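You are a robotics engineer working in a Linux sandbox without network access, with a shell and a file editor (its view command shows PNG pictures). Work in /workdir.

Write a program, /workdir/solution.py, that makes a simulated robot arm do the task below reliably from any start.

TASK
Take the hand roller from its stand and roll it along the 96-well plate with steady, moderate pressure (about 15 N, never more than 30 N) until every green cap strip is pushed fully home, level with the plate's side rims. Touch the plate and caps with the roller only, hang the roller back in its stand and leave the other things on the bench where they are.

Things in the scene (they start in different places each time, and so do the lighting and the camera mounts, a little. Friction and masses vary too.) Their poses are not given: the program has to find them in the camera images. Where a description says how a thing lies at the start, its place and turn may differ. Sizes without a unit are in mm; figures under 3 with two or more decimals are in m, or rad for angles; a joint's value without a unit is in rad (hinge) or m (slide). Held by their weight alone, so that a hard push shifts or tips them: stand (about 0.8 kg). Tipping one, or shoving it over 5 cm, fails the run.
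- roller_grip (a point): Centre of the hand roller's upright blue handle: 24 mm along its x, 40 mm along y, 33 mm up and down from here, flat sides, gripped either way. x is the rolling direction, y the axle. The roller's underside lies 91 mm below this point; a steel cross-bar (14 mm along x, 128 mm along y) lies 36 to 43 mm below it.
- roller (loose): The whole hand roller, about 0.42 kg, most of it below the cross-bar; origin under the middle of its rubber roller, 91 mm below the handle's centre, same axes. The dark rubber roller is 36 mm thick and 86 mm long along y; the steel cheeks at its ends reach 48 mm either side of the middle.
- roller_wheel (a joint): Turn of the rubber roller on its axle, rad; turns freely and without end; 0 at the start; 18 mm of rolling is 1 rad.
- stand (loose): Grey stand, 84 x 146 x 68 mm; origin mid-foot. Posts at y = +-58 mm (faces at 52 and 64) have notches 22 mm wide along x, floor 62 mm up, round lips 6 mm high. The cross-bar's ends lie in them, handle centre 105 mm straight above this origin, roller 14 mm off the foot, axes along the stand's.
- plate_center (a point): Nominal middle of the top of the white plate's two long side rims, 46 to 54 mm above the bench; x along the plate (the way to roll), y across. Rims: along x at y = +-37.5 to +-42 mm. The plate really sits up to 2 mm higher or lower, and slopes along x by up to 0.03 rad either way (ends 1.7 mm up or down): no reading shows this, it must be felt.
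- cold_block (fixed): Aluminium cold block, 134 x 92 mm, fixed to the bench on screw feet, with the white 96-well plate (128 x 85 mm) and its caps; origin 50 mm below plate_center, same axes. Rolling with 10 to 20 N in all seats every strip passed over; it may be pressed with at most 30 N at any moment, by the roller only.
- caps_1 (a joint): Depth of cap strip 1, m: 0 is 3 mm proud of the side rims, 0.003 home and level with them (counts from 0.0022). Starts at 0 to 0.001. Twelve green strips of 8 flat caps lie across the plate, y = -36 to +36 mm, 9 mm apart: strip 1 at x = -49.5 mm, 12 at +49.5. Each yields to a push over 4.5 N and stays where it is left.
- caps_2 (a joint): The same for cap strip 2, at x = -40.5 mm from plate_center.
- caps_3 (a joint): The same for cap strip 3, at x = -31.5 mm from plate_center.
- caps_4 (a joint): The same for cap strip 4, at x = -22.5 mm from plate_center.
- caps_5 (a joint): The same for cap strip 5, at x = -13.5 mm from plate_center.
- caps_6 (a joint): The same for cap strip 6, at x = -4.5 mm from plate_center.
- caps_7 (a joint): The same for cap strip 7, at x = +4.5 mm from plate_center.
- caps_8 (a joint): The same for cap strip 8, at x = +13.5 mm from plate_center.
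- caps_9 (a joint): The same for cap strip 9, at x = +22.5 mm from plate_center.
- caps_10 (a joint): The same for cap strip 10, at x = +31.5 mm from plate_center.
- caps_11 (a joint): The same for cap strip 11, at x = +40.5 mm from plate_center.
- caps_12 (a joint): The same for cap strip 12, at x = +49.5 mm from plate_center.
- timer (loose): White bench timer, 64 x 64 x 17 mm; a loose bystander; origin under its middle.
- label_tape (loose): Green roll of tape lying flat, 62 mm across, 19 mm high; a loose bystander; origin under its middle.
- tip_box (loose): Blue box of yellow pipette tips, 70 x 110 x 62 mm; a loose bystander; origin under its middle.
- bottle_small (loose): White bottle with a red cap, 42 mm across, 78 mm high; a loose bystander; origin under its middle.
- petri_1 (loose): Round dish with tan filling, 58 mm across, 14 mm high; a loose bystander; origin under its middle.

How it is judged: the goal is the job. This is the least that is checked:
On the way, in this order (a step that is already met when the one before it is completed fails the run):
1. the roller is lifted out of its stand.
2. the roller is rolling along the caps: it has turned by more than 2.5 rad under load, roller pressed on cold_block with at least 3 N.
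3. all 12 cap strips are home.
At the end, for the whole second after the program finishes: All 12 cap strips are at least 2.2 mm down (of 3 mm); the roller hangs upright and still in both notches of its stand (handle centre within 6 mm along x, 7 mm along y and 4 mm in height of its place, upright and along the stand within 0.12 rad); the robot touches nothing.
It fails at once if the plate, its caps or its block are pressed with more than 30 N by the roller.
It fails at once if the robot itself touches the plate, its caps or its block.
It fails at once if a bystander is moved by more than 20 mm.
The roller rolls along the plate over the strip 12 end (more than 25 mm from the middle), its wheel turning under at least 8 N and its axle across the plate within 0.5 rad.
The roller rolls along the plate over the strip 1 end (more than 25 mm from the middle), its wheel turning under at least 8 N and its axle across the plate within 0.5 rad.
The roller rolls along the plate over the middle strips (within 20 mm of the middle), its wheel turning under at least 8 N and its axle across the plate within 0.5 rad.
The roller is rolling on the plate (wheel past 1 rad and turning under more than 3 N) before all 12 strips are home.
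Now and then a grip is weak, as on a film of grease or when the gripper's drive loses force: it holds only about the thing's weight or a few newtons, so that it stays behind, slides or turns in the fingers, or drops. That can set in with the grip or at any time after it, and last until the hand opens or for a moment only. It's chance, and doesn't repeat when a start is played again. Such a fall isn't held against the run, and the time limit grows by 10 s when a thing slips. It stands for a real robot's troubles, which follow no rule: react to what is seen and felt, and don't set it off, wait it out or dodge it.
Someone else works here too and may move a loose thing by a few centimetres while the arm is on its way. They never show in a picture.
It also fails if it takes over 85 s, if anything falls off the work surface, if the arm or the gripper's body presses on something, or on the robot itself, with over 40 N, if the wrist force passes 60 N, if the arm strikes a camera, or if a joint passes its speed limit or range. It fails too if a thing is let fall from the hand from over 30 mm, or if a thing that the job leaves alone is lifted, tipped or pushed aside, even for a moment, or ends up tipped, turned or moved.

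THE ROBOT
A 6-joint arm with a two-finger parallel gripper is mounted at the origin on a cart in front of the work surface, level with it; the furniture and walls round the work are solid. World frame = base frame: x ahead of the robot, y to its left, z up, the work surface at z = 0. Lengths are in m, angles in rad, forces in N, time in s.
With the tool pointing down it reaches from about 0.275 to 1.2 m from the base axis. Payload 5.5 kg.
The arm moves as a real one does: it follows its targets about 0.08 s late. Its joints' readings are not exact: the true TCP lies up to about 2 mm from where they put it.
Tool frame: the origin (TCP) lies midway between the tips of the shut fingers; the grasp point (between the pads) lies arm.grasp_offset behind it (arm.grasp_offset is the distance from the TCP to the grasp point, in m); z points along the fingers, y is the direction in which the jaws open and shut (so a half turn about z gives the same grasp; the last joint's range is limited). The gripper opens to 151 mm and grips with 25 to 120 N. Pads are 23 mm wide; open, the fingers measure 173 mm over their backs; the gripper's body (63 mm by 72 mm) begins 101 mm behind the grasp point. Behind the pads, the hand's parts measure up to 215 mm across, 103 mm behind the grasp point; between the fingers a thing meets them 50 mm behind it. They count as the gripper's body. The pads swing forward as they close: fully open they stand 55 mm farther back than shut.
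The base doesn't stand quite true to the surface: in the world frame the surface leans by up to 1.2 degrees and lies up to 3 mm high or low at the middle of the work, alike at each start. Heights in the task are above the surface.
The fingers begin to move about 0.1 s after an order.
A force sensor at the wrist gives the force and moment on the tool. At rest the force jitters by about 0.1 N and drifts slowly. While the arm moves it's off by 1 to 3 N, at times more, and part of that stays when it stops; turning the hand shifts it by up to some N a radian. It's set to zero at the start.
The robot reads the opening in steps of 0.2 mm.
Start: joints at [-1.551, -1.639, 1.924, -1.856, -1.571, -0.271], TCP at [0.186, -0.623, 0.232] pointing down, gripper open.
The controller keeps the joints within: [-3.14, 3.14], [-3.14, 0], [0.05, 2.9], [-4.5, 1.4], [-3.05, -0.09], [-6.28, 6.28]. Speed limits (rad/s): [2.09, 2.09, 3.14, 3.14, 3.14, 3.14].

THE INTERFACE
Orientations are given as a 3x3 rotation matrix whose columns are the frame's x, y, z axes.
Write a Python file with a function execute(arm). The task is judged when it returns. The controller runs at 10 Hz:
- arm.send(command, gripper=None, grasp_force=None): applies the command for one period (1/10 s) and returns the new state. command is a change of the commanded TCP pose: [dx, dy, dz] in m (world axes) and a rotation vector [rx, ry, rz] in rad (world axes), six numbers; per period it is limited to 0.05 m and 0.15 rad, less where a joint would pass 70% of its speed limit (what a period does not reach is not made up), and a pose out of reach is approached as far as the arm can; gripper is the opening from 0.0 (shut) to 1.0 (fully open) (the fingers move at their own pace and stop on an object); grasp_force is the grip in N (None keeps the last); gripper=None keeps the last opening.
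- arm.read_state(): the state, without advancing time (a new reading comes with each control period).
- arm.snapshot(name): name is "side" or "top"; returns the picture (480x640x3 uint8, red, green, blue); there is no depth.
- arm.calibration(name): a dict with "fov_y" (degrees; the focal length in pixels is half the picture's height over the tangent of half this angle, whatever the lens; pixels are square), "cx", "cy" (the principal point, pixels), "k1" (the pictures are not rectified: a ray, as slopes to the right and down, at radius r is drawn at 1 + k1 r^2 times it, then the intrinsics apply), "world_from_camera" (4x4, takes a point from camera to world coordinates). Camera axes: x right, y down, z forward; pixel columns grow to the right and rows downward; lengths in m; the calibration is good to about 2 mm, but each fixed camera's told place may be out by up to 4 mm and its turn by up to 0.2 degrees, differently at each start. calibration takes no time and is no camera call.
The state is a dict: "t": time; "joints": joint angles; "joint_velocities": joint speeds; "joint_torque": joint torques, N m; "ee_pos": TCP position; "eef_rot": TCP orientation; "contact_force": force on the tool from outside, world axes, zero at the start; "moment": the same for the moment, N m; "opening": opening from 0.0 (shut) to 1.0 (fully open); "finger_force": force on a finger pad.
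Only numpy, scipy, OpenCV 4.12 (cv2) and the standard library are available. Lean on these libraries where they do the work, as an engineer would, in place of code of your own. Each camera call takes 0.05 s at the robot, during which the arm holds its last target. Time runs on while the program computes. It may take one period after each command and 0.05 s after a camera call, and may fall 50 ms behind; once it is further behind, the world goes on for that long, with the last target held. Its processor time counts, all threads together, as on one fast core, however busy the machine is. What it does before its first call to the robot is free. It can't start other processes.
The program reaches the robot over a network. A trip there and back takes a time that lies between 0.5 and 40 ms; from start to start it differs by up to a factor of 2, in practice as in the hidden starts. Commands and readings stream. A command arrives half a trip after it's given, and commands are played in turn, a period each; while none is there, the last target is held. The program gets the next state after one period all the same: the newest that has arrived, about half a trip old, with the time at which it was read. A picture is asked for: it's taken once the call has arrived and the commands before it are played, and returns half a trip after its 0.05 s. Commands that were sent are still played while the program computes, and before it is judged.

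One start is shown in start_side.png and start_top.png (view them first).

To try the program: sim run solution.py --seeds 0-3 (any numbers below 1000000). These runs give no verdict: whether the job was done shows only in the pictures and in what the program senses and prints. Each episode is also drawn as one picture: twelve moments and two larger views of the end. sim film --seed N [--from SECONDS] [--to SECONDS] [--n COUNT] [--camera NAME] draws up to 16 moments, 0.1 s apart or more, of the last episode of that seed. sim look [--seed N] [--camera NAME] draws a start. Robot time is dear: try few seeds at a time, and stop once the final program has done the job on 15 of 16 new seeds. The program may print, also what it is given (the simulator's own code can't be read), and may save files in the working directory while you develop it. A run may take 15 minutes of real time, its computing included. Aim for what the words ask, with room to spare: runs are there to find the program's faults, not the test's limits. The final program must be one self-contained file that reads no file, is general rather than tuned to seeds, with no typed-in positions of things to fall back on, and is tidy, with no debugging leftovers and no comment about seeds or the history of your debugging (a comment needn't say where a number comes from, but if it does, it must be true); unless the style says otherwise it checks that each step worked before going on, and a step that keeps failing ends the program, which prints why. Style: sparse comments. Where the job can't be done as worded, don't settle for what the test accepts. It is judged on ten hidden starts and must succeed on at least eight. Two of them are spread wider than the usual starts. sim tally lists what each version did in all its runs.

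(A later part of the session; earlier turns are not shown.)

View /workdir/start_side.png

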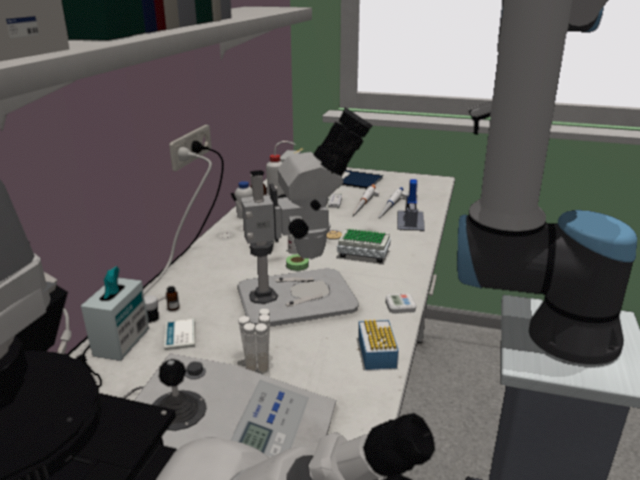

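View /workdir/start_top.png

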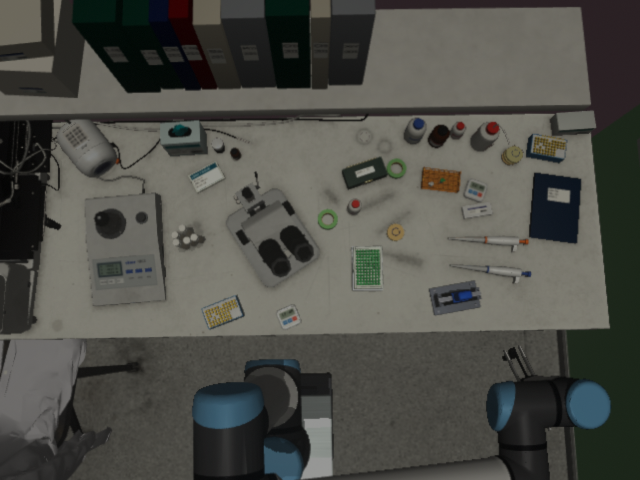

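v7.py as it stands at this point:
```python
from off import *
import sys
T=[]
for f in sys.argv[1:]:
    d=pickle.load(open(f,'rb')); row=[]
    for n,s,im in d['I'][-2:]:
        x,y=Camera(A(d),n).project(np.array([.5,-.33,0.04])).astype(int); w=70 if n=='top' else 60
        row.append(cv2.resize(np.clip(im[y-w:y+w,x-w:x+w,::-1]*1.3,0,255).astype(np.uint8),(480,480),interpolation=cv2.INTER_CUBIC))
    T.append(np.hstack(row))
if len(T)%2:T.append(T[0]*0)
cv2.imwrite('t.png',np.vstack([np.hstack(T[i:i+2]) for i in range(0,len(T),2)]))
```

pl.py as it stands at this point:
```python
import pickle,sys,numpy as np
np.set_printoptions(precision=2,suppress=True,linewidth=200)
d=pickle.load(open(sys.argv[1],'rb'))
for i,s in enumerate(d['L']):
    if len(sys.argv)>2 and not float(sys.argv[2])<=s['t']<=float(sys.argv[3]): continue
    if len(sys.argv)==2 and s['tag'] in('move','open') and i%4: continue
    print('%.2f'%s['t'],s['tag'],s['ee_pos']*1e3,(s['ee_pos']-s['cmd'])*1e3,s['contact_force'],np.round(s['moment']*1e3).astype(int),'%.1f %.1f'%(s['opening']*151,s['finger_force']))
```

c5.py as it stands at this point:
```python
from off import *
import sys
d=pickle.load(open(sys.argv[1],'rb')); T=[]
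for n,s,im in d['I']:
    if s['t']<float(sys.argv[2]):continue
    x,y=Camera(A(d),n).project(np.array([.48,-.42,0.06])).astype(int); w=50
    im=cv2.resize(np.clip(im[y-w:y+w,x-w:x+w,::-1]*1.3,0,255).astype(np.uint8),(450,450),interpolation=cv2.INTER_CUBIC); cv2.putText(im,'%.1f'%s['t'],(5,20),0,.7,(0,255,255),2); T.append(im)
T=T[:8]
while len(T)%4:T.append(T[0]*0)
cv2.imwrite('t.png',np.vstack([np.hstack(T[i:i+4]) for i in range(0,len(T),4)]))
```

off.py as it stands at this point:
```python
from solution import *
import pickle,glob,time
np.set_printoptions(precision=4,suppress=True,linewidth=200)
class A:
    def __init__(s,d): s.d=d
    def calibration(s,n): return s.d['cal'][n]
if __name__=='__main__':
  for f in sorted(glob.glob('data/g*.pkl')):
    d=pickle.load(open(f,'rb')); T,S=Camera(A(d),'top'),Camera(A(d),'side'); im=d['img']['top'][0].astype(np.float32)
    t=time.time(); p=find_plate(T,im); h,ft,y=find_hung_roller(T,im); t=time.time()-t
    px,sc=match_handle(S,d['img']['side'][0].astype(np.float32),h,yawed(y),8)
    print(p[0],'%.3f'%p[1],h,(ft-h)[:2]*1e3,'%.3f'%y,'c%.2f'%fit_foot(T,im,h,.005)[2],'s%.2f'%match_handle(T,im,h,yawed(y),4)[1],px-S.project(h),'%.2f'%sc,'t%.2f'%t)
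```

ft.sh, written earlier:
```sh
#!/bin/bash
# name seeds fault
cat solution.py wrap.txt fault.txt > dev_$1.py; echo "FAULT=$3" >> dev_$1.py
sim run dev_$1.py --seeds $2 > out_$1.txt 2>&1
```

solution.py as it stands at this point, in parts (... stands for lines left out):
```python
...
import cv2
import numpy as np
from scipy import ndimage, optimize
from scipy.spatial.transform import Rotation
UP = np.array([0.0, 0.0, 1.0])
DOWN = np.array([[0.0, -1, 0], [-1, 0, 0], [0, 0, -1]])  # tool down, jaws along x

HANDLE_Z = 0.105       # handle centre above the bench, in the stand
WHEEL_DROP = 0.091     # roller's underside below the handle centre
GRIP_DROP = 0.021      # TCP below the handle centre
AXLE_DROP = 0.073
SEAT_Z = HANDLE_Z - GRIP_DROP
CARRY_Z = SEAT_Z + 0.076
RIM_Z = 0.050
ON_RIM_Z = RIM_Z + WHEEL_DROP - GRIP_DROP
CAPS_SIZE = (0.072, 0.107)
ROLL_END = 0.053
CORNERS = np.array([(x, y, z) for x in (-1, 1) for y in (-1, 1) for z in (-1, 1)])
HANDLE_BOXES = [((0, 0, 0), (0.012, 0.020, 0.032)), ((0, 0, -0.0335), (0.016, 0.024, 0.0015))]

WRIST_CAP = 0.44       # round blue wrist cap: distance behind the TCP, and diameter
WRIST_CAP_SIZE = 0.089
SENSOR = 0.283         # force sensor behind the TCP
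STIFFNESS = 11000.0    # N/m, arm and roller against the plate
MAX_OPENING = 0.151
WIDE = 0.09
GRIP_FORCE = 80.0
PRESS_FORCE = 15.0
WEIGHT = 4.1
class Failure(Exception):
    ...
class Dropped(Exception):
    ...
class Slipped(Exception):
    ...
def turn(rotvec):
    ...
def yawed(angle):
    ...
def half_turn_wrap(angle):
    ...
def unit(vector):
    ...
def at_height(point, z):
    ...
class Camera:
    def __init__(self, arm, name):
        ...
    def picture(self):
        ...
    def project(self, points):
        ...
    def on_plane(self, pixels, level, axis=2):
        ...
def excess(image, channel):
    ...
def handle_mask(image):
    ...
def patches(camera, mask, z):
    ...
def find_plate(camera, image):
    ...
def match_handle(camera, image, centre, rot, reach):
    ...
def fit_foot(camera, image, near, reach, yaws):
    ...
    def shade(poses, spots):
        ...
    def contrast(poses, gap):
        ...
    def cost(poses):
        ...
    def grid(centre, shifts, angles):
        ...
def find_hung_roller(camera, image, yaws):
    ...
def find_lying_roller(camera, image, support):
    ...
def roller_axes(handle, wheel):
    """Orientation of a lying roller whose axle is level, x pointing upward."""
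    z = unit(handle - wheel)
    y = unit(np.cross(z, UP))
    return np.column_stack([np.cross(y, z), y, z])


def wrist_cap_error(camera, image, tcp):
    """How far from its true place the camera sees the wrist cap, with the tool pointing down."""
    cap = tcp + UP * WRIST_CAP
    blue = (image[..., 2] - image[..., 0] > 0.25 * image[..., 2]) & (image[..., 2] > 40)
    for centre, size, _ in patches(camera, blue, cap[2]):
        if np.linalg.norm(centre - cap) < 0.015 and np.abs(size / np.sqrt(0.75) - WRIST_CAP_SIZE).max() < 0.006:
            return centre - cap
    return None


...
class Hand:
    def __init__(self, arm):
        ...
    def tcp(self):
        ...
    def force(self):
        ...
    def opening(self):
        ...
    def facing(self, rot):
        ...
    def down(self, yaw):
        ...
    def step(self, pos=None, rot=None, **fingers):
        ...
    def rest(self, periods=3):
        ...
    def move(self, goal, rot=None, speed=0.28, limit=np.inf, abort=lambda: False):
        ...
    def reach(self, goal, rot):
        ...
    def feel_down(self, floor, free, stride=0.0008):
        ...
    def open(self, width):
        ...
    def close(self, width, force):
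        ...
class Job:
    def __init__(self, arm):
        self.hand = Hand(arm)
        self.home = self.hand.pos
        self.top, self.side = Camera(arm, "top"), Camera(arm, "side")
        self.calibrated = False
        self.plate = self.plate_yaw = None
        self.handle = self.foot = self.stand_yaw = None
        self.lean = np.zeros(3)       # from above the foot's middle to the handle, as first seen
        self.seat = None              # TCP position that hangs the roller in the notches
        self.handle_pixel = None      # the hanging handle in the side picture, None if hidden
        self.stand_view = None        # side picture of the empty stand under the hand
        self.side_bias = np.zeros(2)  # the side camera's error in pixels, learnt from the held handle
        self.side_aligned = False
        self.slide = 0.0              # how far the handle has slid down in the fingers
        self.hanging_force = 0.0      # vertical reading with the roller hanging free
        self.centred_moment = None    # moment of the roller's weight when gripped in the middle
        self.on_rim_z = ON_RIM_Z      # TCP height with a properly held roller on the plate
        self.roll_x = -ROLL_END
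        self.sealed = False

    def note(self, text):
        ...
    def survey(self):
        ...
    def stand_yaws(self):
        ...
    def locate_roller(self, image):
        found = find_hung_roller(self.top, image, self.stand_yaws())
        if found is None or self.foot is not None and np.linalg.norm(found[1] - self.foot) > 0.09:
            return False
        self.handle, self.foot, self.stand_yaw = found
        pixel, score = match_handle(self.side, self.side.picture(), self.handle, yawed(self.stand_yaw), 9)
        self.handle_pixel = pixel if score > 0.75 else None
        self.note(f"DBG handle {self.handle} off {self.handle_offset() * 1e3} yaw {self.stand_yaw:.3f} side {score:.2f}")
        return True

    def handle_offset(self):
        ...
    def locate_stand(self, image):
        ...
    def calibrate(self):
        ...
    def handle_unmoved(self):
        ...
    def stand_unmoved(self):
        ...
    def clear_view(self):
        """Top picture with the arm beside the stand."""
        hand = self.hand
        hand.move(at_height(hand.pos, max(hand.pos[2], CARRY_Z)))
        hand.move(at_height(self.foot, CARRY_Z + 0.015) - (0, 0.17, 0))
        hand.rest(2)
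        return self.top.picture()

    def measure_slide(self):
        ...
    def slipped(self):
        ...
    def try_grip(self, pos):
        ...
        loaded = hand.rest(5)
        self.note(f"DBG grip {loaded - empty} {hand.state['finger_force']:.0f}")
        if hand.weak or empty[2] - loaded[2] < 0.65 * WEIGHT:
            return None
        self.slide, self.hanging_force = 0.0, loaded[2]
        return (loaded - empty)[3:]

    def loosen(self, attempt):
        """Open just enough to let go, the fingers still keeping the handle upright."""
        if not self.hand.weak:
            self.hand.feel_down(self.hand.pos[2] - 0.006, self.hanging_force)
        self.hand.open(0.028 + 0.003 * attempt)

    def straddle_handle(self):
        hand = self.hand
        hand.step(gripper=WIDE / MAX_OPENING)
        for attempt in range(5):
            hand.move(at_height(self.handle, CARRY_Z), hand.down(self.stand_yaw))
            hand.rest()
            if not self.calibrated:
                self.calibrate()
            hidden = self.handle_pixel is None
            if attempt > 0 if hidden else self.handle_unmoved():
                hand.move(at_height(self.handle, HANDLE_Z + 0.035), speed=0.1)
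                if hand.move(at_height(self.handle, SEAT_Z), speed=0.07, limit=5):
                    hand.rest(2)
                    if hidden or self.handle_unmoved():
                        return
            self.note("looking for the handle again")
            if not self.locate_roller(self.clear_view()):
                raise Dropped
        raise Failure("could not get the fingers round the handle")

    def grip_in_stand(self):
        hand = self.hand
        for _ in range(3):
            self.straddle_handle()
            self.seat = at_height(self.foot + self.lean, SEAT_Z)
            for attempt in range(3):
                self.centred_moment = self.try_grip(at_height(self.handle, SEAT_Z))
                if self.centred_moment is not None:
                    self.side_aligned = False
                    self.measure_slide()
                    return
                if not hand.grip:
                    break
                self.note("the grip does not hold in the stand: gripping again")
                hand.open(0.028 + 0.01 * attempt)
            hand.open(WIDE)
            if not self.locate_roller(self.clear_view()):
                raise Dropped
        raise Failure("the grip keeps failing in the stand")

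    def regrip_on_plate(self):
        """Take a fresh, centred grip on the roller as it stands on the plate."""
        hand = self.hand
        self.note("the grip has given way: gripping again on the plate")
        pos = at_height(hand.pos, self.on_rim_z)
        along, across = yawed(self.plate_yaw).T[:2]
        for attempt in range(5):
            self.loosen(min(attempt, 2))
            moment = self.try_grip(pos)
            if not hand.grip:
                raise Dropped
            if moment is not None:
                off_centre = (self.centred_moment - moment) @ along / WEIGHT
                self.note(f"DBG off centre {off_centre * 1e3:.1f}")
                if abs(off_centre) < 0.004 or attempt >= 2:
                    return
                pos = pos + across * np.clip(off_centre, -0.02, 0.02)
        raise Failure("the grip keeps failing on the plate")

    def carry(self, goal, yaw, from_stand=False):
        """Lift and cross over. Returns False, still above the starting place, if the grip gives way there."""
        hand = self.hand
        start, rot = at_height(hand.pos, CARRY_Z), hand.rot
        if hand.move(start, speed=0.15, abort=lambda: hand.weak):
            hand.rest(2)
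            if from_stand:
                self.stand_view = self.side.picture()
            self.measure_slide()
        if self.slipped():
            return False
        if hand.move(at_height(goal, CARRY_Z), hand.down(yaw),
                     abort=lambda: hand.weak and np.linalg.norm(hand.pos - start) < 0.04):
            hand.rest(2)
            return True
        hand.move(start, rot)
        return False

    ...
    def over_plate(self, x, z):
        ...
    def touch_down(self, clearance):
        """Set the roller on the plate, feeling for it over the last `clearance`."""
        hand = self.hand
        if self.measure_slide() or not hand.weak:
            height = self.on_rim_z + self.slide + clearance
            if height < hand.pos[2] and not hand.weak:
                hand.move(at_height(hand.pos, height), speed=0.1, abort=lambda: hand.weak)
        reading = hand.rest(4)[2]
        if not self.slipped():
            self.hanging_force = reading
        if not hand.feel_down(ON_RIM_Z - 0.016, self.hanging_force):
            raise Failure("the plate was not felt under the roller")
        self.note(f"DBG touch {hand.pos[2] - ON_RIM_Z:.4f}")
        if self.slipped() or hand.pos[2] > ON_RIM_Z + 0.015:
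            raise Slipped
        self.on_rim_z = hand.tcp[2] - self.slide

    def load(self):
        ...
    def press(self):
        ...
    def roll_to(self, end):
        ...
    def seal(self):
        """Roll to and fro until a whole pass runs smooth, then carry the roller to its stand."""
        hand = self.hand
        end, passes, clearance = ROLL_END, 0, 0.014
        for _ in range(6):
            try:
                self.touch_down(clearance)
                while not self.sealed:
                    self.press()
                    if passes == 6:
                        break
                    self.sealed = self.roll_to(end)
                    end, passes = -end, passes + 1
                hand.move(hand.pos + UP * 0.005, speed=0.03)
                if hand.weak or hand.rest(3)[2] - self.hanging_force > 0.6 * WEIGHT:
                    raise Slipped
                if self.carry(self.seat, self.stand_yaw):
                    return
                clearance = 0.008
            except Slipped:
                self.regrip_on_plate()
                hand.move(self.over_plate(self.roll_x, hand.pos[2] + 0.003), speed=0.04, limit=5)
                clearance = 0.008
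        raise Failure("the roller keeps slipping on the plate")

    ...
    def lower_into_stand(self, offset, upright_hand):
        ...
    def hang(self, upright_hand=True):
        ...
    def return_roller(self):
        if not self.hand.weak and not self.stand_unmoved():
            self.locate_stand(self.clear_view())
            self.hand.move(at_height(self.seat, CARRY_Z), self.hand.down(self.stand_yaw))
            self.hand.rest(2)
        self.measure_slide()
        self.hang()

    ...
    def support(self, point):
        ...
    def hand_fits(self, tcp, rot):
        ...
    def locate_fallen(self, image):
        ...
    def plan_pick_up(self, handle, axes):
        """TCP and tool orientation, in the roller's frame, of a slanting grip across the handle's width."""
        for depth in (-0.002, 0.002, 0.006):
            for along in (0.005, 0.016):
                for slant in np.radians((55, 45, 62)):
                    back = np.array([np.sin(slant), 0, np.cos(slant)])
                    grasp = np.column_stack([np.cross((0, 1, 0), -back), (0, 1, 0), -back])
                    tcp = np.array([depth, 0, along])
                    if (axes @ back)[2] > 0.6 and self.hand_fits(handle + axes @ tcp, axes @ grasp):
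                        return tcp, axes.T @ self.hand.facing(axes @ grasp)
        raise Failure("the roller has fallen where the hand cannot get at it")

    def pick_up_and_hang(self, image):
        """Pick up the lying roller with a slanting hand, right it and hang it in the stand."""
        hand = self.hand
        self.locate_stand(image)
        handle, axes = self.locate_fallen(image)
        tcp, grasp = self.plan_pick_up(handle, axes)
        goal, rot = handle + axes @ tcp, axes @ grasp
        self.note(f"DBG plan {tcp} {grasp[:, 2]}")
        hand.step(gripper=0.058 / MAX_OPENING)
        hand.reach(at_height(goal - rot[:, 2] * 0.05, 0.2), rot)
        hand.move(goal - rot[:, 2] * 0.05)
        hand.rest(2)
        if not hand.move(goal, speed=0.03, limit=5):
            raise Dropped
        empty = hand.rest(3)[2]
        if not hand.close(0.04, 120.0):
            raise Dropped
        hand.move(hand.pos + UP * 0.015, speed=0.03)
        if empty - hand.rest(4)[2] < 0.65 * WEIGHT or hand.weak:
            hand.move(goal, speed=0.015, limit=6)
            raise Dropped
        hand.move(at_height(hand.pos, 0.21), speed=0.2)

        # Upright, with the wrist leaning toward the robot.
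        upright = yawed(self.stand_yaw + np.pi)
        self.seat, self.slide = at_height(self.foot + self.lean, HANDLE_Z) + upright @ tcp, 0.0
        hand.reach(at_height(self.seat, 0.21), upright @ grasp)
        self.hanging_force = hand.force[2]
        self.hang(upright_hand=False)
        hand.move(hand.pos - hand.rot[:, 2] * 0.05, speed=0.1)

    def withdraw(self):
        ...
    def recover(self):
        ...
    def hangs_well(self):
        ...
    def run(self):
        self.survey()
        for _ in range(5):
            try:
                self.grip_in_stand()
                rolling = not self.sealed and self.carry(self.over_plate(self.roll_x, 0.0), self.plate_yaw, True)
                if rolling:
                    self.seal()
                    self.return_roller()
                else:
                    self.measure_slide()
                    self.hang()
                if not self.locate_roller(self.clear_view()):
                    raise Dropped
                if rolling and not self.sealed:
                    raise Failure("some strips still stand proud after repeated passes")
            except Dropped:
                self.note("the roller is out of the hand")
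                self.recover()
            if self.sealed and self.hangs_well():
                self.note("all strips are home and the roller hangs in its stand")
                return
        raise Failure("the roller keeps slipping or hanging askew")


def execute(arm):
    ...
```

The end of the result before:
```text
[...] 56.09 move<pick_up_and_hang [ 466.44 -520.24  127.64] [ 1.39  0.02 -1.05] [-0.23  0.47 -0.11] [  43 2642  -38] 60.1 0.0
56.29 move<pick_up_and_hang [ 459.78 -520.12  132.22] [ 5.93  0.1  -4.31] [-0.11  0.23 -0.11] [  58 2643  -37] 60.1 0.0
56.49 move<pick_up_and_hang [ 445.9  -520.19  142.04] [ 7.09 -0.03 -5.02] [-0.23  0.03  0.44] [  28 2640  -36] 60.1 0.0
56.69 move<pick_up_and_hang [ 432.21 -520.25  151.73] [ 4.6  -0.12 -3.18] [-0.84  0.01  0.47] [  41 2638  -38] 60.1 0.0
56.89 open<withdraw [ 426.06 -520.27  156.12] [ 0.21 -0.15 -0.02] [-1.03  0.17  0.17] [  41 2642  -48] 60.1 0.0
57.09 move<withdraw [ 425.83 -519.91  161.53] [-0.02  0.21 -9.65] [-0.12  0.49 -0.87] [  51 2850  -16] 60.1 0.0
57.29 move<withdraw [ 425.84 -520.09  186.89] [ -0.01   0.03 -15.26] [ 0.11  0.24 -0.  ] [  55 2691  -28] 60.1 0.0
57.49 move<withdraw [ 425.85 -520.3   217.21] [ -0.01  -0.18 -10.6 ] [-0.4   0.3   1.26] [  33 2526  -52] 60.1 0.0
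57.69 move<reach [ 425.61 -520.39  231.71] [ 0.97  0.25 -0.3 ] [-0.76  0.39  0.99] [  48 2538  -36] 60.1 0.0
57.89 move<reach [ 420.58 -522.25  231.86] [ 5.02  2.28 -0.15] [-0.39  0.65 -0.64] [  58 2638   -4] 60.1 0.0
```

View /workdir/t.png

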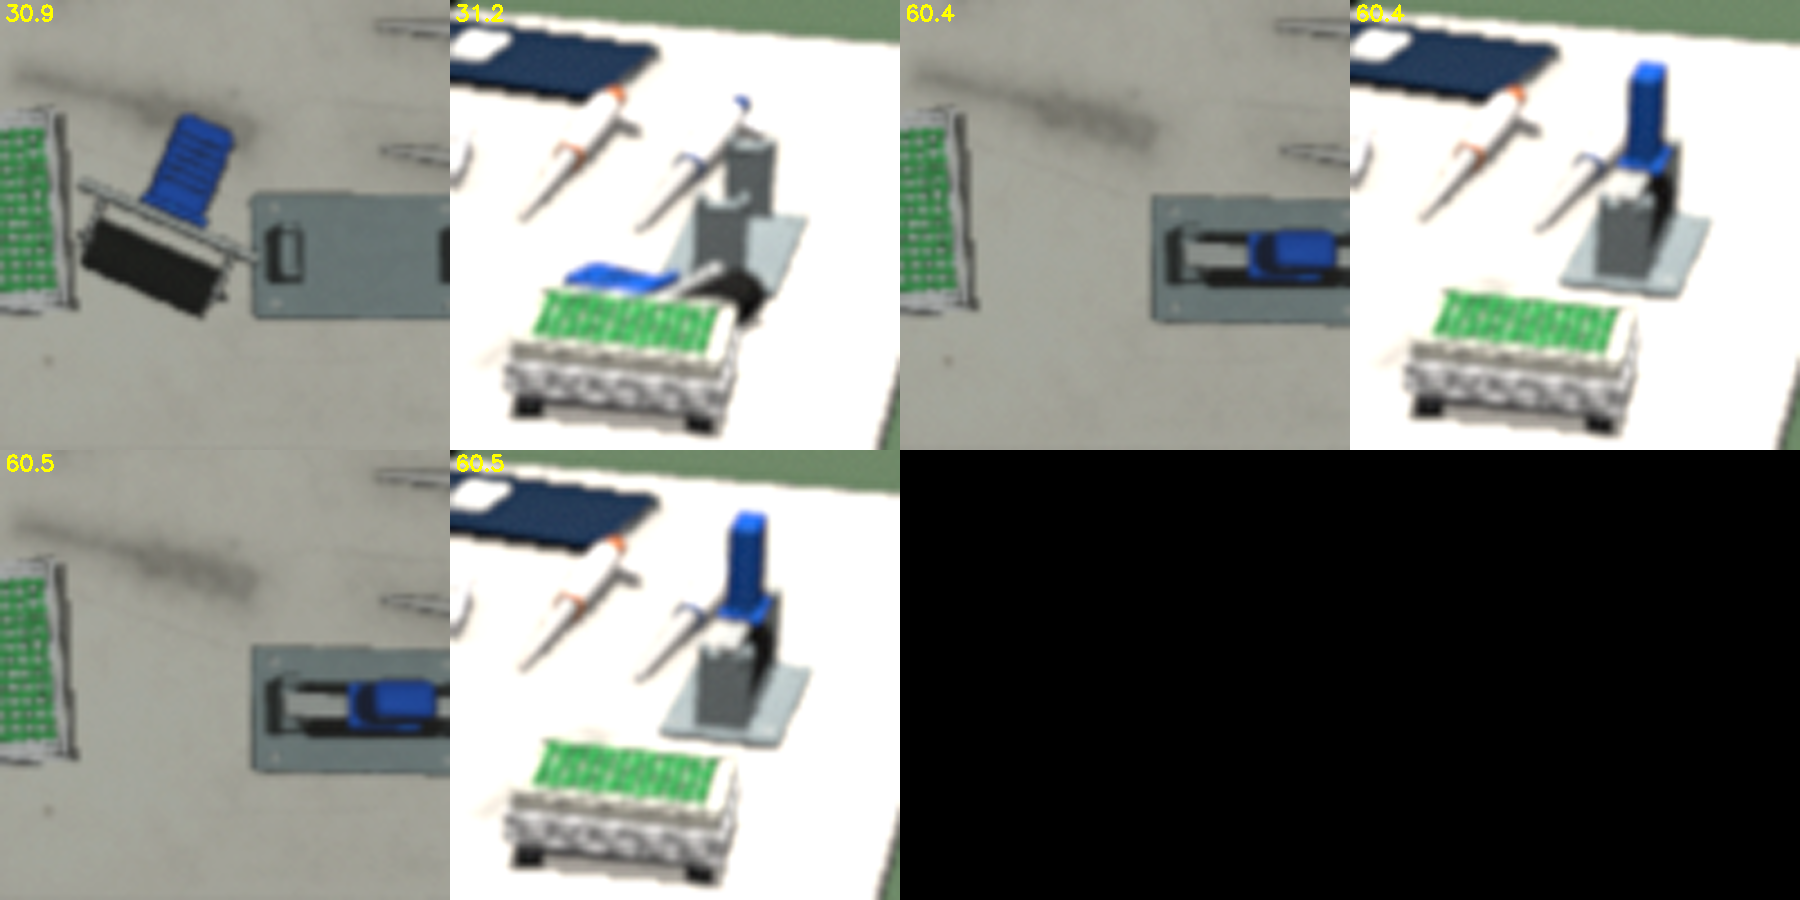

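```bash
cd /workdir; cat > edit6.py <<'E'
s=open('solution.py').read()
def rep(a,b,n=1):
    global s
    assert s.count(a)>=1,a
    s=s.replace(a,b)
rep("CARRY_Z = SEAT_Z + 0.076\n","LOW_Z = SEAT_Z + 0.063     # the held roller clears the posts\nHIGH_Z = SEAT_Z + 0.078    # it clears the bottle too\n")
rep('''def wrist_cap_error(''','''def bottle_near(camera, image, start, end):
    """Whether a red cap is seen close to the way from `start` to `end`."""
    way = np.linspace(start, end, 20)[:, :2]
    return any(np.linalg.norm(way - centre[:2], axis=1).min() < 0.10
               for centre, _, _ in patches(camera, excess(image, 0) > 0.35 * image[..., 0] + 5, 0.078))


def wrist_cap_error(''')
rep("        self.seat = None  ","        self.carry_z = HIGH_Z\n        self.seat = None  ")
rep('''        self.handle, self.foot, self.stand_yaw = found
''','''        self.handle, self.foot, self.stand_yaw = found
        self.carry_z = HIGH_Z if bottle_near(self.top, image, self.foot, self.plate) else LOW_Z
''')
rep("max(hand.pos[2], CARRY_Z)","max(hand.pos[2], HIGH_Z)")
rep("at_height(self.foot, CARRY_Z + 0.015)","at_height(self.foot, HIGH_Z + 0.015)")
rep("at_height(self.handle, CARRY_Z)","at_height(self.handle, HIGH_Z)")
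rep("at_height(self.seat, CARRY_Z)","at_height(self.seat, HIGH_Z)")
rep("at_height(hand.pos, CARRY_Z), hand.rot","at_height(hand.pos, self.carry_z + self.slide), hand.rot")
rep("at_height(goal, CARRY_Z)","at_height(goal, start[2])")
rep("self.carry(self.over_plate(self.roll_x, 0.0), self.plate_yaw, True)","self.carry(self.plate, self.plate_yaw, True)")
rep('''        if self.measure_slide() or not hand.weak:
            height = self.on_rim_z + self.slide + clearance
            if height < hand.pos[2] and not hand.weak:
                hand.move(at_height(hand.pos, height), speed=0.1, abort=lambda: hand.weak)
''','''        self.measure_slide()
        if not self.slipped():
            height = min(self.on_rim_z + self.slide + clearance, hand.pos[2])
            hand.move(self.over_plate(self.roll_x, height), speed=0.12, abort=lambda: hand.weak)
''')
rep('''                hand.move(self.over_plate(self.roll_x, hand.pos[2] + 0.003), speed=0.04, limit=5)
                clearance = 0.008
''','''                hand.move(hand.pos + UP * 0.003)
                clearance = 0.008
''')
a=s.index('    def loosen'); b=s.index('    def straddle_handle')
s=s[:a]+s[b:]
rep('''            self.loosen(min(attempt, 2))
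''','''            if not hand.weak:
                hand.feel_down(hand.pos[2] - 0.008, self.hanging_force)
            # Barely open, the fingers keep the roller upright while they slide down the handle.
            if hand.pos[2] > pos[2] + 0.01:
                hand.open(0.0256)
                hand.move(pos, speed=0.04, limit=8)
            hand.open(0.028 + 0.002 * min(attempt, 2))
''')
rep("np.radians((55, 45, 62))","np.radians((55, 45, 65, 75))")
rep('''                    if (axes @ back)[2] > 0.6 and self.hand_fits(handle + axes @ tcp, axes @ grasp):
''','''                    # Past the plate the bench carries tall equipment: the wrist must not lean out there.
                    wrist = handle + axes @ back * WRIST_CAP
                    clear = wrist[1] < self.plate[1] + 0.04 and np.hypot(*wrist[:2]) > WRIST_MIN_RADIUS
                    if clear and (axes @ back)[2] > 0.6 and self.hand_fits(handle + axes @ tcp, axes @ grasp):
''')
rep("SENSOR = ","WRIST_MIN_RADIUS = 0.30\nSENSOR = ")
rep('''        # Upright, with the wrist leaning toward the robot.
        upright = yawed(self.stand_yaw + np.pi)
''','''        # Upright, with the wrist leaning toward the robot if there is room.
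        upright = yawed(self.stand_yaw + np.pi)
        if np.hypot(*(self.foot - upright @ grasp[:, 2] * WRIST_CAP)[:2]) < WRIST_MIN_RADIUS:
            upright = yawed(self.stand_yaw)
''')
rep('''        self.hanging_force = hand.force[2]
''','''        self.side.picture()  # DBG
        self.hanging_force = hand.force[2]
''')
rep('''        empty = hand.rest(3)[2]
''','''        empty = hand.rest(3)[2]
        self.side.picture(); self.top.picture()  # DBG
''')
rep('''        hand.move(at_height(hand.pos, 0.21), speed=0.2)
''','''        hand.move(at_height(hand.pos, 0.21), speed=0.2)
        self.side.picture()  # DBG
''')
open('solution.py','w').write(s)
E
python3 edit6.py;  ./ft.sh A 23 "('move<carry<run',11,.0243,5)" & ./ft.sh B 25 "('move<carry<run',13,.0243,5)" & ./ft.sh D 38 "('move<carry<seal',11,.0243,5)" & wait; cat out_[ABD].txt | grep -v -e unmoved -e ends
```

```text
seed 23: ran (77.13 s, 1.06 s of it while the program computed)
  peaks (forces smoothed over 0.04 s; joint_speed as a share of its limit): {'wrist_N': 17.49, 'joint_speed': 0.31}
  printed:
      0.0 s: DBG handle [ 0.4538 -0.5185  0.105 ] off [0.5055 2.8516] yaw -0.033 side 0.89
      2.2 s: DBG cap [-0.0011  0.0002 -0.    ]
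      6.5 s: DBG grip [-0.0038 -0.1531 -4.4327 -0.0389 -0.0188 -0.0011] 80
      6.5 s: DBG slide 0.0
      7.3 s: DBG slide 0.5
    INJECT 7.875
      8.6 s: the roller is out of the hand
     12.2 s: picking up the fallen roller
     12.2 s: DBG stand [ 0.9236  0.1854 -0.    ] 0.011 0.56
     12.2 s: DBG fallen [ 0.5528 -0.3571  0.014 ] [ 0.547  -0.4287  0.018 ] [ 0.5512 -0.3554  0.026 ] 0.57 1.8 0.0719
     12.2 s: DBG plan [-0.002  0.     0.005] [-0.9659 -0.     -0.2588]
     20.1 s: the roller was not held
     24.9 s: picking up the fallen roller
     24.9 s: DBG stand [ 0.8107  0.2723 -0.    ] 0.010 0.55
     24.9 s: DBG fallen [ 0.557  -0.3582  0.014 ] [ 0.5483 -0.4297  0.018 ] [ 0.5554 -0.3565  0.026 ] 0.57 1.9 0.0721
     24.9 s: DBG plan [-0.002  0.     0.005] [-0.9659 -0.     -0.2588]
     32.8 s: the roller was not held
     37.6 s: picking up the fallen roller
     37.6 s: DBG stand [ 0.8125  0.2292 -0.    ] 0.009 0.55
     37.6 s: DBG fallen [ 0.5614 -0.3594  0.014 ] [ 0.5496 -0.4306  0.018 ] [ 0.5598 -0.3577  0.026 ] 0.59 1.8 0.0722
     37.6 s: DBG plan [-0.002  0.     0.005] [-0.9659  0.     -0.2588]
     45.6 s: the roller was not held
     50.3 s: picking up the fallen roller
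     50.3 s: DBG stand [ 0.7871  0.0363 -0.    ] 0.008 0.56
     50.3 s: DBG fallen [ 0.5659 -0.3615  0.014 ] [ 0.554  -0.4327  0.018 ] [ 0.5642 -0.3598  0.026 ] 0.63 1.6 0.0723
     50.3 s: DBG plan [-0.002  0.     0.005] [-0.9659 -0.     -0.2588]
     69.2 s: DBG lowered 8.2 [-0.307  -1.1976 -0.2106]
     69.2 s: feeling for the notches
     72.9 s: DBG found [(np.float64(0.006681005661034052), 0.0), (np.float64(0.008197040816839044), 0.005), (np.float64(0.01502381104546667), -0.005)]
    Stopped: the fallen roller could not be brought back to its stand.
    /workdir/logs/r026_971.pkl
seed 23 drawn, picture: /workdir/pics/film_40_23.png
1 run
seed 25: ran (47.0 s, 0.05 s of it while the program computed)
  peaks (forces smoothed over 0.04 s; joint_speed as a share of its limit): {'wrist_N': 14.41, 'joint_speed': 0.22}
  printed:
      0.0 s: DBG handle [ 0.5811 -0.3463  0.105 ] off [0.6398 1.1025] yaw -0.166 side 0.87
      3.3 s: DBG cap [-0.0041  0.0011  0.    ]
      7.6 s: DBG grip [ 0.1888  0.1434 -3.605  -0.042  -0.0078 -0.0007] 80
      7.6 s: DBG slide -0.0
      8.5 s: DBG slide -0.6
    INJECT 9.2417
      9.8 s: DBG slide 29.6
     10.4 s: DBG touch 0.0274
     10.4 s: the grip has given way: gripping again on the plate
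     13.7 s: DBG grip [-0.1154 -0.1268 -4.0372 -0.0277 -0.0222  0.0095] 80
     13.7 s: DBG off centre -3.8
     13.9 s: DBG slide 3.0
     16.0 s: DBG touch 0.0010
     23.3 s: pass at 13.6 to 17.8 N, largest bump 2.20 N
     29.6 s: pass at 13.3 to 15.4 N, largest bump 0.60 N
     35.9 s: pass at 14.3 to 16.7 N, largest bump 0.34 N
     37.1 s: DBG slide 2.4
     38.2 s: DBG standdiff 0.024
     38.2 s: DBG slide 2.6
     42.7 s: DBG slide 3.5
     42.7 s: DBG lowered 1.8 [0.4576 0.6972 0.0689]
     45.4 s: DBG handle [ 0.588  -0.3499  0.105 ] off [ 2.933  -1.0477] yaw -0.166 side 0.88
     45.4 s: all strips are home and the roller hangs in its stand
    /workdir/logs/r025_858.pkl
seed 25 drawn, picture: /workdir/pics/film_39_25.png
1 run
seed 38: ran (32.2 s, 0.15 s of it while the program computed)
  peaks (forces smoothed over 0.04 s; joint_speed as a share of its limit): {'wrist_N': 14.92, 'joint_speed': 0.21}
  printed:
      0.0 s: DBG handle [ 0.4655 -0.5147  0.105 ] off [-0.5512  1.8962] yaw -0.002 side 0.87
      2.2 s: DBG cap [ 0.0006  0.0028 -0.    ]
      6.5 s: DBG grip [ 0.5714  0.0875 -3.8781 -0.0407 -0.0315 -0.0092] 80
      6.5 s: DBG slide 0.0
      7.4 s: DBG slide -0.9
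      9.1 s: DBG slide -3.3
     11.8 s: DBG touch -0.0001
     18.9 s: pass at 14.1 to 18.1 N, largest bump 2.05 N
     25.2 s: pass at 13.2 to 15.3 N, largest bump 0.14 N
     26.4 s: DBG slide -2.3
    INJECT 27.0417
     27.7 s: the roller is out of the hand
     30.5 s: picking up the fallen roller
     30.5 s: DBG stand [  1.0395 -11.1822  -0.    ] 0.034 0.52
     30.5 s: the stand has moved
    Stopped: the roller has fallen and is not to be seen lying flat.
    /workdir/logs/r024_928.pkl
seed 38 drawn, picture: /workdir/pics/film_38_38.png
1 run
```

```bash
cd /workdir; python3 v7.py logs/r024_928.pkl logs/r026_971.pkl; cp t.png s.png; python3 pl.py logs/r026_971.pkl 19.3 20.3; python3 pl.py logs/r026_971.pkl 57.5 59; python3 c5.py logs/r026_971.pkl 51;  python3 pl.py logs/r025_858.pkl 23.3 29.6 | awk 'NR%2==0'
```

View /workdir/t.png

View /workdir/s.png

```text
19.36 rest<pick_up_and_hang [ 553.13 -352.23   11.73] [-0.02  0.02  0.  ] [ 0.11 -1.26  0.09] [994 -85 -40] 57.9 0.0
19.46 rest<pick_up_and_hang [ 553.14 -352.25   11.71] [-0.01  0.01 -0.01] [ 0.26 -1.45  0.01] [1001  -78  -42] 57.9 0.0
19.56 rest<pick_up_and_hang [ 553.15 -352.25   11.72] [-0.    0.   -0.01] [ 0.1  -1.33  0.06] [1008  -80  -41] 57.9 0.0
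19.79 close<pick_up_and_hang [ 553.15 -352.25   11.72] [-0.  0. -0.] [ 0.18 -1.47  0.01] [1010  -81  -37] 57.9 0.0
19.89 close<pick_up_and_hang [ 553.11 -352.25   11.72] [-0.03  0.   -0.01] [-0.08 -1.7   0.16] [964 -61 -41] 46.3 0.0
19.99 close<pick_up_and_hang [ 553.84 -353.09   12.82] [ 0.7  -0.83  1.1 ] [-0.06 -2.17 11.16] [-149  547 -138] 34.4 123.4
20.09 close<pick_up_and_hang [ 553.91 -353.13   12.88] [ 0.76 -0.88  1.15] [-0.85 -0.64 12.74] [-177  590 -222] 34.4 123.6
20.19 open<withdraw [ 553.9  -353.13   12.88] [ 0.76 -0.88  1.15] [-0.77 -0.71 12.74] [-163  583 -229] 34.4 123.6
20.29 open<withdraw [ 553.25 -352.32   11.89] [ 0.1  -0.06  0.16] [-0.08 -1.19 -0.07] [1046  -54  -47] 46.1 0.0
57.52 rest<pick_up_and_hang [ 566.65 -356.71   11.73] [-0.02  0.02 -0.  ] [-0.09 -2.03  0.22] [ 995 -170  -57] 57.9 0.0
57.62 rest<pick_up_and_hang [ 566.66 -356.72   11.71] [-0.01  0.01 -0.02] [ 0.07 -1.89  0.11] [ 993 -172  -47] 57.9 0.0
57.73 rest<pick_up_and_hang [ 566.67 -356.73   11.72] [-0.  0. -0.] [ 0.03 -1.67  0.15] [ 993 -168  -55] 57.9 0.0
57.96 close<pick_up_and_hang [ 566.67 -356.73   11.72] [-0.  0. -0.] [ 0.06 -1.9   0.11] [ 975 -179  -53] 57.9 0.0
58.06 close<pick_up_and_hang [ 566.63 -356.72   11.72] [-0.04  0.01 -0.01] [-0.36 -1.82  0.37] [ 957 -134  -62] 46.3 0.0
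58.16 close<pick_up_and_hang [ 567.38 -357.52   12.82] [ 0.71 -0.79  1.09] [-0.42 -2.36 10.92] [ -52  416 -122] 34.6 123.0
58.26 close<pick_up_and_hang [ 567.44 -357.56   12.87] [ 0.77 -0.84  1.15] [-1.3  -0.95 12.96] [ -75  524 -238] 34.6 123.2
58.36 move<pick_up_and_hang [ 567.42 -357.54   12.93] [ 0.75 -0.81  0.56] [ 0.98 -3.18  7.24] [-445 -337   95] 34.6 123.0
58.46 move<pick_up_and_hang [ 567.08 -357.1    13.12] [ 0.41 -0.37 -0.95] [ 0.58 -2.19 -0.89] [1003 -476   92] 34.4 123.8
58.56 move<pick_up_and_hang [ 566.48 -356.47   14.01] [-0.19  0.25 -2.46] [-0.29 -1.85 -4.78] [1779 -290  -59] 34.4 124.2
58.66 move<pick_up_and_hang [ 566.33 -356.34   16.18] [-0.34  0.39 -3.05] [-0.2  -1.84 -4.73] [1704 -304  -45] 34.4 124.2
58.76 move<pick_up_and_hang [ 566.35 -356.36   18.9 ] [-0.32  0.37 -3.08] [-0.09 -1.91 -4.38] [1683 -303  -56] 34.4 124.2
58.86 move<pick_up_and_hang [ 566.37 -356.37   21.62] [-0.3   0.35 -2.77] [-0.24 -2.25 -3.82] [1675 -305  -46] 34.4 124.2
58.96 move<pick_up_and_hang [ 566.4  -356.39   23.96] [-0.27  0.34 -2.12] [ 0.21 -1.96 -3.9 ] [1661 -300  -41] 34.4 124.2
23.49 roll_to<seal [ 514.19 -291.59  121.41] [ 2.37 -0.69  0.91] [ 0.69  1.24 10.59] [ 285 -328  -11] 21.8 81.7
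23.69 roll_to<seal [ 510.83 -291.42  121.42] [ 2.37 -0.8   0.97] [-0.53  0.69 10.83] [139  89 -13] 21.8 81.7
23.89 roll_to<seal [ 507.43 -291.12  121.33] [ 2.32 -0.79  0.95] [-0.47  0.6  10.19] [ 73  80 -10] 21.8 81.7
24.09 roll_to<seal [ 504.08 -290.83  121.22] [ 2.32 -0.78  0.96] [-0.18  0.25 10.17] [86 16 -3] 21.8 81.8
24.29 roll_to<seal [ 500.73 -290.56  121.12] [ 2.33 -0.79  0.98] [-0.73  0.54 10.81] [148  66  -5] 21.8 81.7
24.49 roll_to<seal [ 497.39 -290.28  121.01] [ 2.33 -0.79  0.98] [-0.37  0.3  10.66] [188  68   4] 21.8 81.7
24.69 roll_to<seal [ 494.04 -290.    120.91] [ 2.34 -0.79  0.99] [-0.02  0.89 10.47] [212  31   5] 21.8 81.8
24.89 roll_to<seal [ 490.69 -289.72  120.8 ] [ 2.35 -0.8   1.  ] [-0.35  0.96 11.06] [280  71   7] 21.8 81.8
25.09 roll_to<seal [ 487.34 -289.44  120.69] [ 2.35 -0.8   1.  ] [-0.35  1.18 11.35] [306  73   8] 21.8 81.8
25.29 roll_to<seal [ 483.99 -289.16  120.59] [ 2.35 -0.8   1.  ] [-0.17  1.05 11.53] [330  69  21] 21.8 81.8
25.49 roll_to<seal [ 480.63 -288.87  120.49] [ 2.34 -0.79  0.99] [-0.29  1.03 11.04] [340  74  14] 21.8 81.8
25.69 roll_to<seal [ 477.26 -288.59  120.38] [ 2.33 -0.79  0.99] [-0.25  0.84 11.31] [351  64  13] 21.8 81.8
25.89 roll_to<seal [ 473.92 -288.31  120.28] [ 2.34 -0.79  1.  ] [-0.5   1.06 11.38] [398  61  13] 21.8 81.8
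26.09 roll_to<seal [ 470.57 -288.03  120.18] [ 2.34 -0.8   0.99] [-0.26  1.22 11.6 ] [425  59  22] 21.8 81.9
26.29 roll_to<seal [ 467.21 -287.74  120.07] [ 2.34 -0.79  0.98] [-0.23  1.45 11.52] [433   9  15] 21.8 81.9
26.49 roll_to<seal [ 463.85 -287.46  119.97] [ 2.33 -0.79  0.97] [-0.69  1.56 10.96] [435  59  16] 21.8 81.9
26.69 roll_to<seal [ 460.49 -287.18  119.86] [ 2.33 -0.79  0.98] [-0.66  1.4  11.46] [469  61  12] 21.8 81.9
26.89 roll_to<seal [ 457.14 -286.9   119.76] [ 2.33 -0.79  0.98] [-0.23  1.4  11.63] [494  52  18] 21.8 81.9
27.09 roll_to<seal [ 453.78 -286.62  119.66] [ 2.32 -0.79  0.97] [-0.03  1.28 11.39] [494  62  17] 21.8 81.9
27.29 roll_to<seal [ 450.41 -286.32  119.55] [ 2.3  -0.78  0.95] [-0.27  1.23 11.73] [483  63  17] 21.8 81.9
27.49 roll_to<seal [ 447.06 -286.04  119.46] [ 2.3  -0.78  0.95] [-0.15  1.32 11.15] [493  48   2] 21.8 81.9
27.69 roll_to<seal [ 443.7  -285.76  119.35] [ 2.3  -0.78  0.96] [-0.51  1.68 11.25] [512  47   7] 21.8 81.9
27.89 roll_to<seal [ 440.36 -285.48  119.24] [ 2.31 -0.79  0.96] [-0.18  1.4  11.9 ] [549   1  11] 21.8 81.9
28.09 roll_to<seal [ 436.99 -285.2   119.14] [ 2.3  -0.78  0.94] [-0.55  1.71 11.7 ] [551  37  11] 21.8 81.9
28.29 roll_to<seal [ 433.62 -284.91  119.04] [ 2.28 -0.77  0.93] [-0.84  1.73 11.39] [550  38  19] 21.8 81.9
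28.49 roll_to<seal [ 430.27 -284.63  118.93] [ 2.28 -0.77  0.93] [-0.37  1.17 11.22] [566  38   9] 21.8 81.9
28.69 roll_to<seal [ 426.91 -284.35  118.83] [ 2.28 -0.78  0.93] [-0.19  1.83 11.25] [597  40  11] 21.8 81.9
28.89 roll_to<seal [ 423.55 -284.06  118.72] [ 2.27 -0.77  0.93] [-0.36  1.89 11.69] [631  19  19] 21.8 81.9
29.09 roll_to<seal [ 420.2  -283.78  118.62] [ 2.27 -0.77  0.92] [-0.43  1.99 11.23] [629  28  14] 21.8 81.9
29.29 roll_to<seal [ 416.84 -283.5   118.52] [ 2.26 -0.77  0.92] [-0.38  1.66 11.13] [639  40  13] 21.8 81.9
29.49 roll_to<seal [ 413.49 -283.21  118.41] [ 2.26 -0.77  0.93] [-0.18  1.62 11.54] [664   8  17] 21.8 81.9
```

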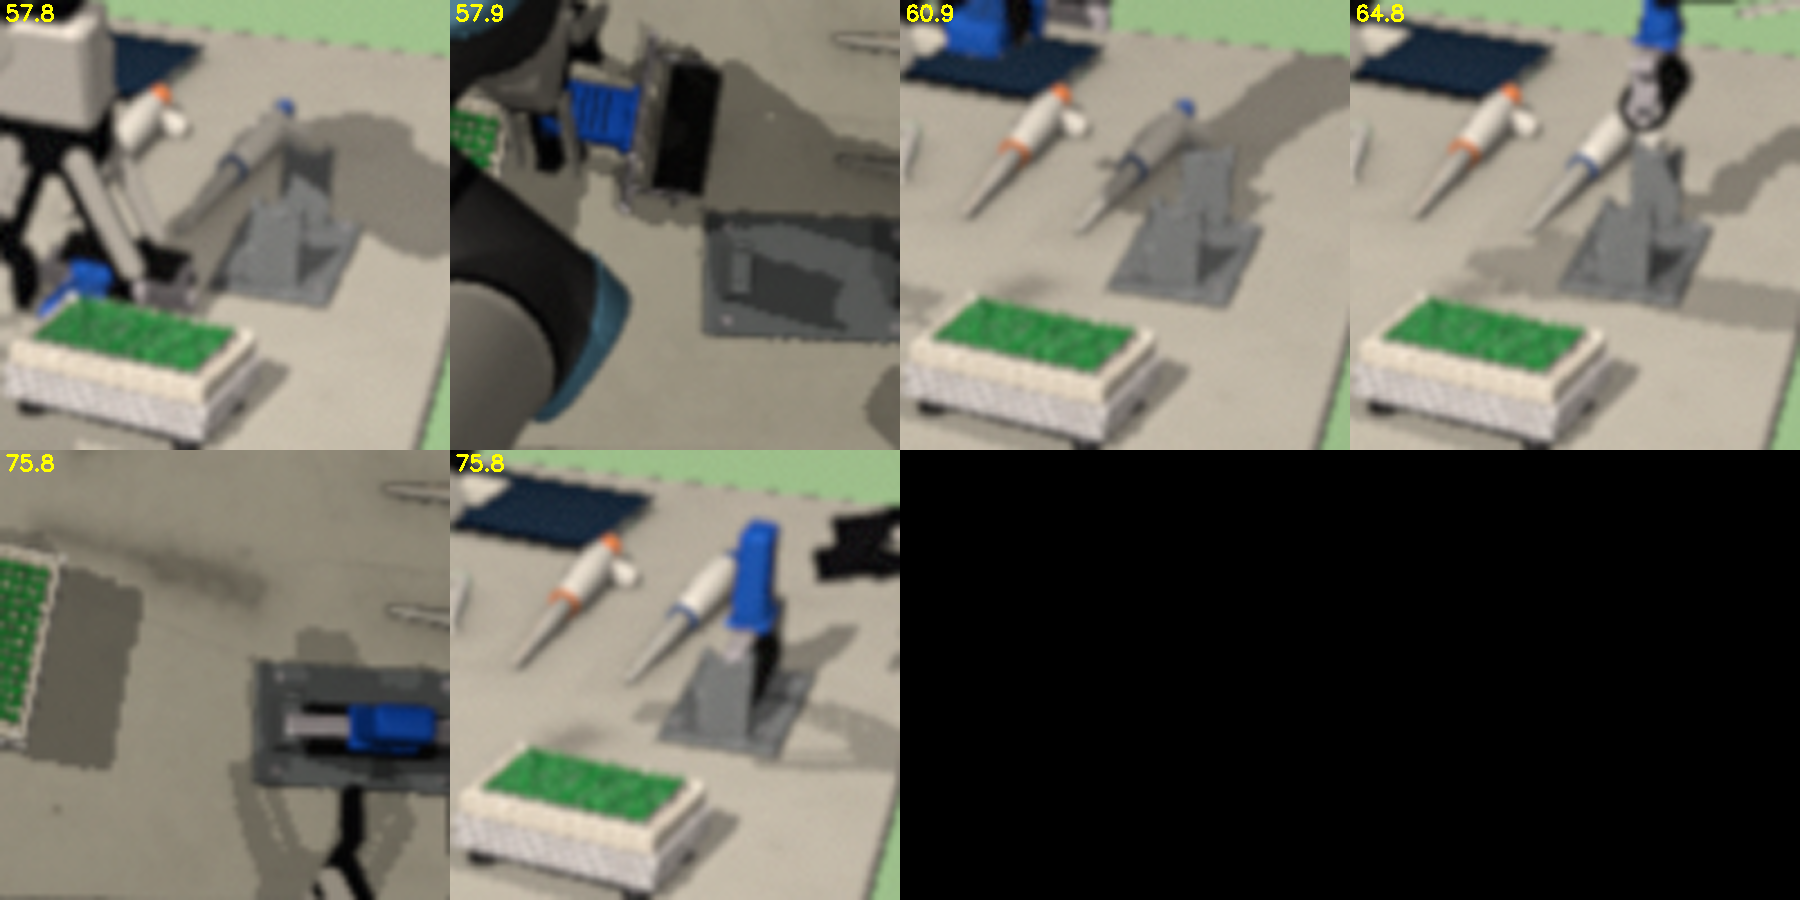

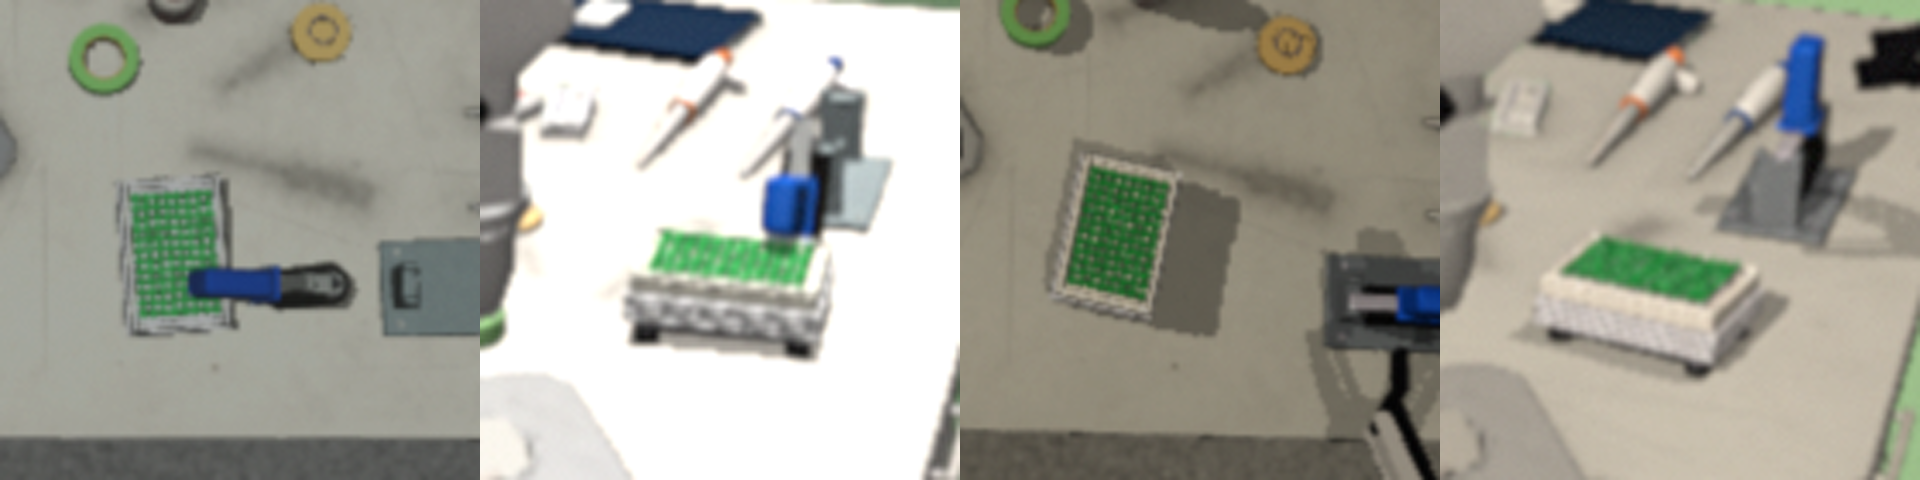

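```bash
cd /workdir; cat > c6.py <<'E'
from off import *
d=pickle.load(open('logs/r026_971.pkl','rb')); S=Camera(A(d),'side')
T=[]
for n,s,im in d['I']:
    if n!='side':continue
    if abs(s['t']-6.5)<.2:
        c=s['ee_pos']+UP*GRIP_DROP; px,sc=match_handle(S,im.astype(np.float32),c,s['eef_rot']@DOWN,9); b=px-S.project(c); print(b,sc); R=np.eye(3)
    elif abs(s['t']-64.8)<.2: c=s['ee_pos']-[.002,0,.005]
    else: continue
    x,y=S.project(c).astype(int); v=cv2.resize(np.clip(im[y-30:y+50,x-40:x+40,::-1]*1.4,0,255).astype(np.uint8),None,fx=10,fy=10,interpolation=cv2.INTER_CUBIC)
    def P(p): return np.round((S.project(p)+b-[x-40.5,y-30.5])*10).astype(np.int32)
    for m,h in HANDLE_BOXES: cv2.polylines(v,[cv2.convexHull(P(CORNERS*h+m+c))],True,(0,255,255))
    a=np.linspace(0,6.3,20); cv2.polylines(v,[P(c+np.c_[.018*np.cos(a),0*a+.043,.018*np.sin(a)-.073])],True,(0,255,255)); cv2.circle(v,P(s['ee_pos']).tolist(),4,(0,0,255),-1)
    T.append(v)
cv2.imwrite('t.png',np.hstack(T))
E
python3 c6.py; grep -h "DBG handle" out_*.txt | head -0
```

View /workdir/t.png

```text
[-1.4255 -0.3941] 0.9198283553123474
```

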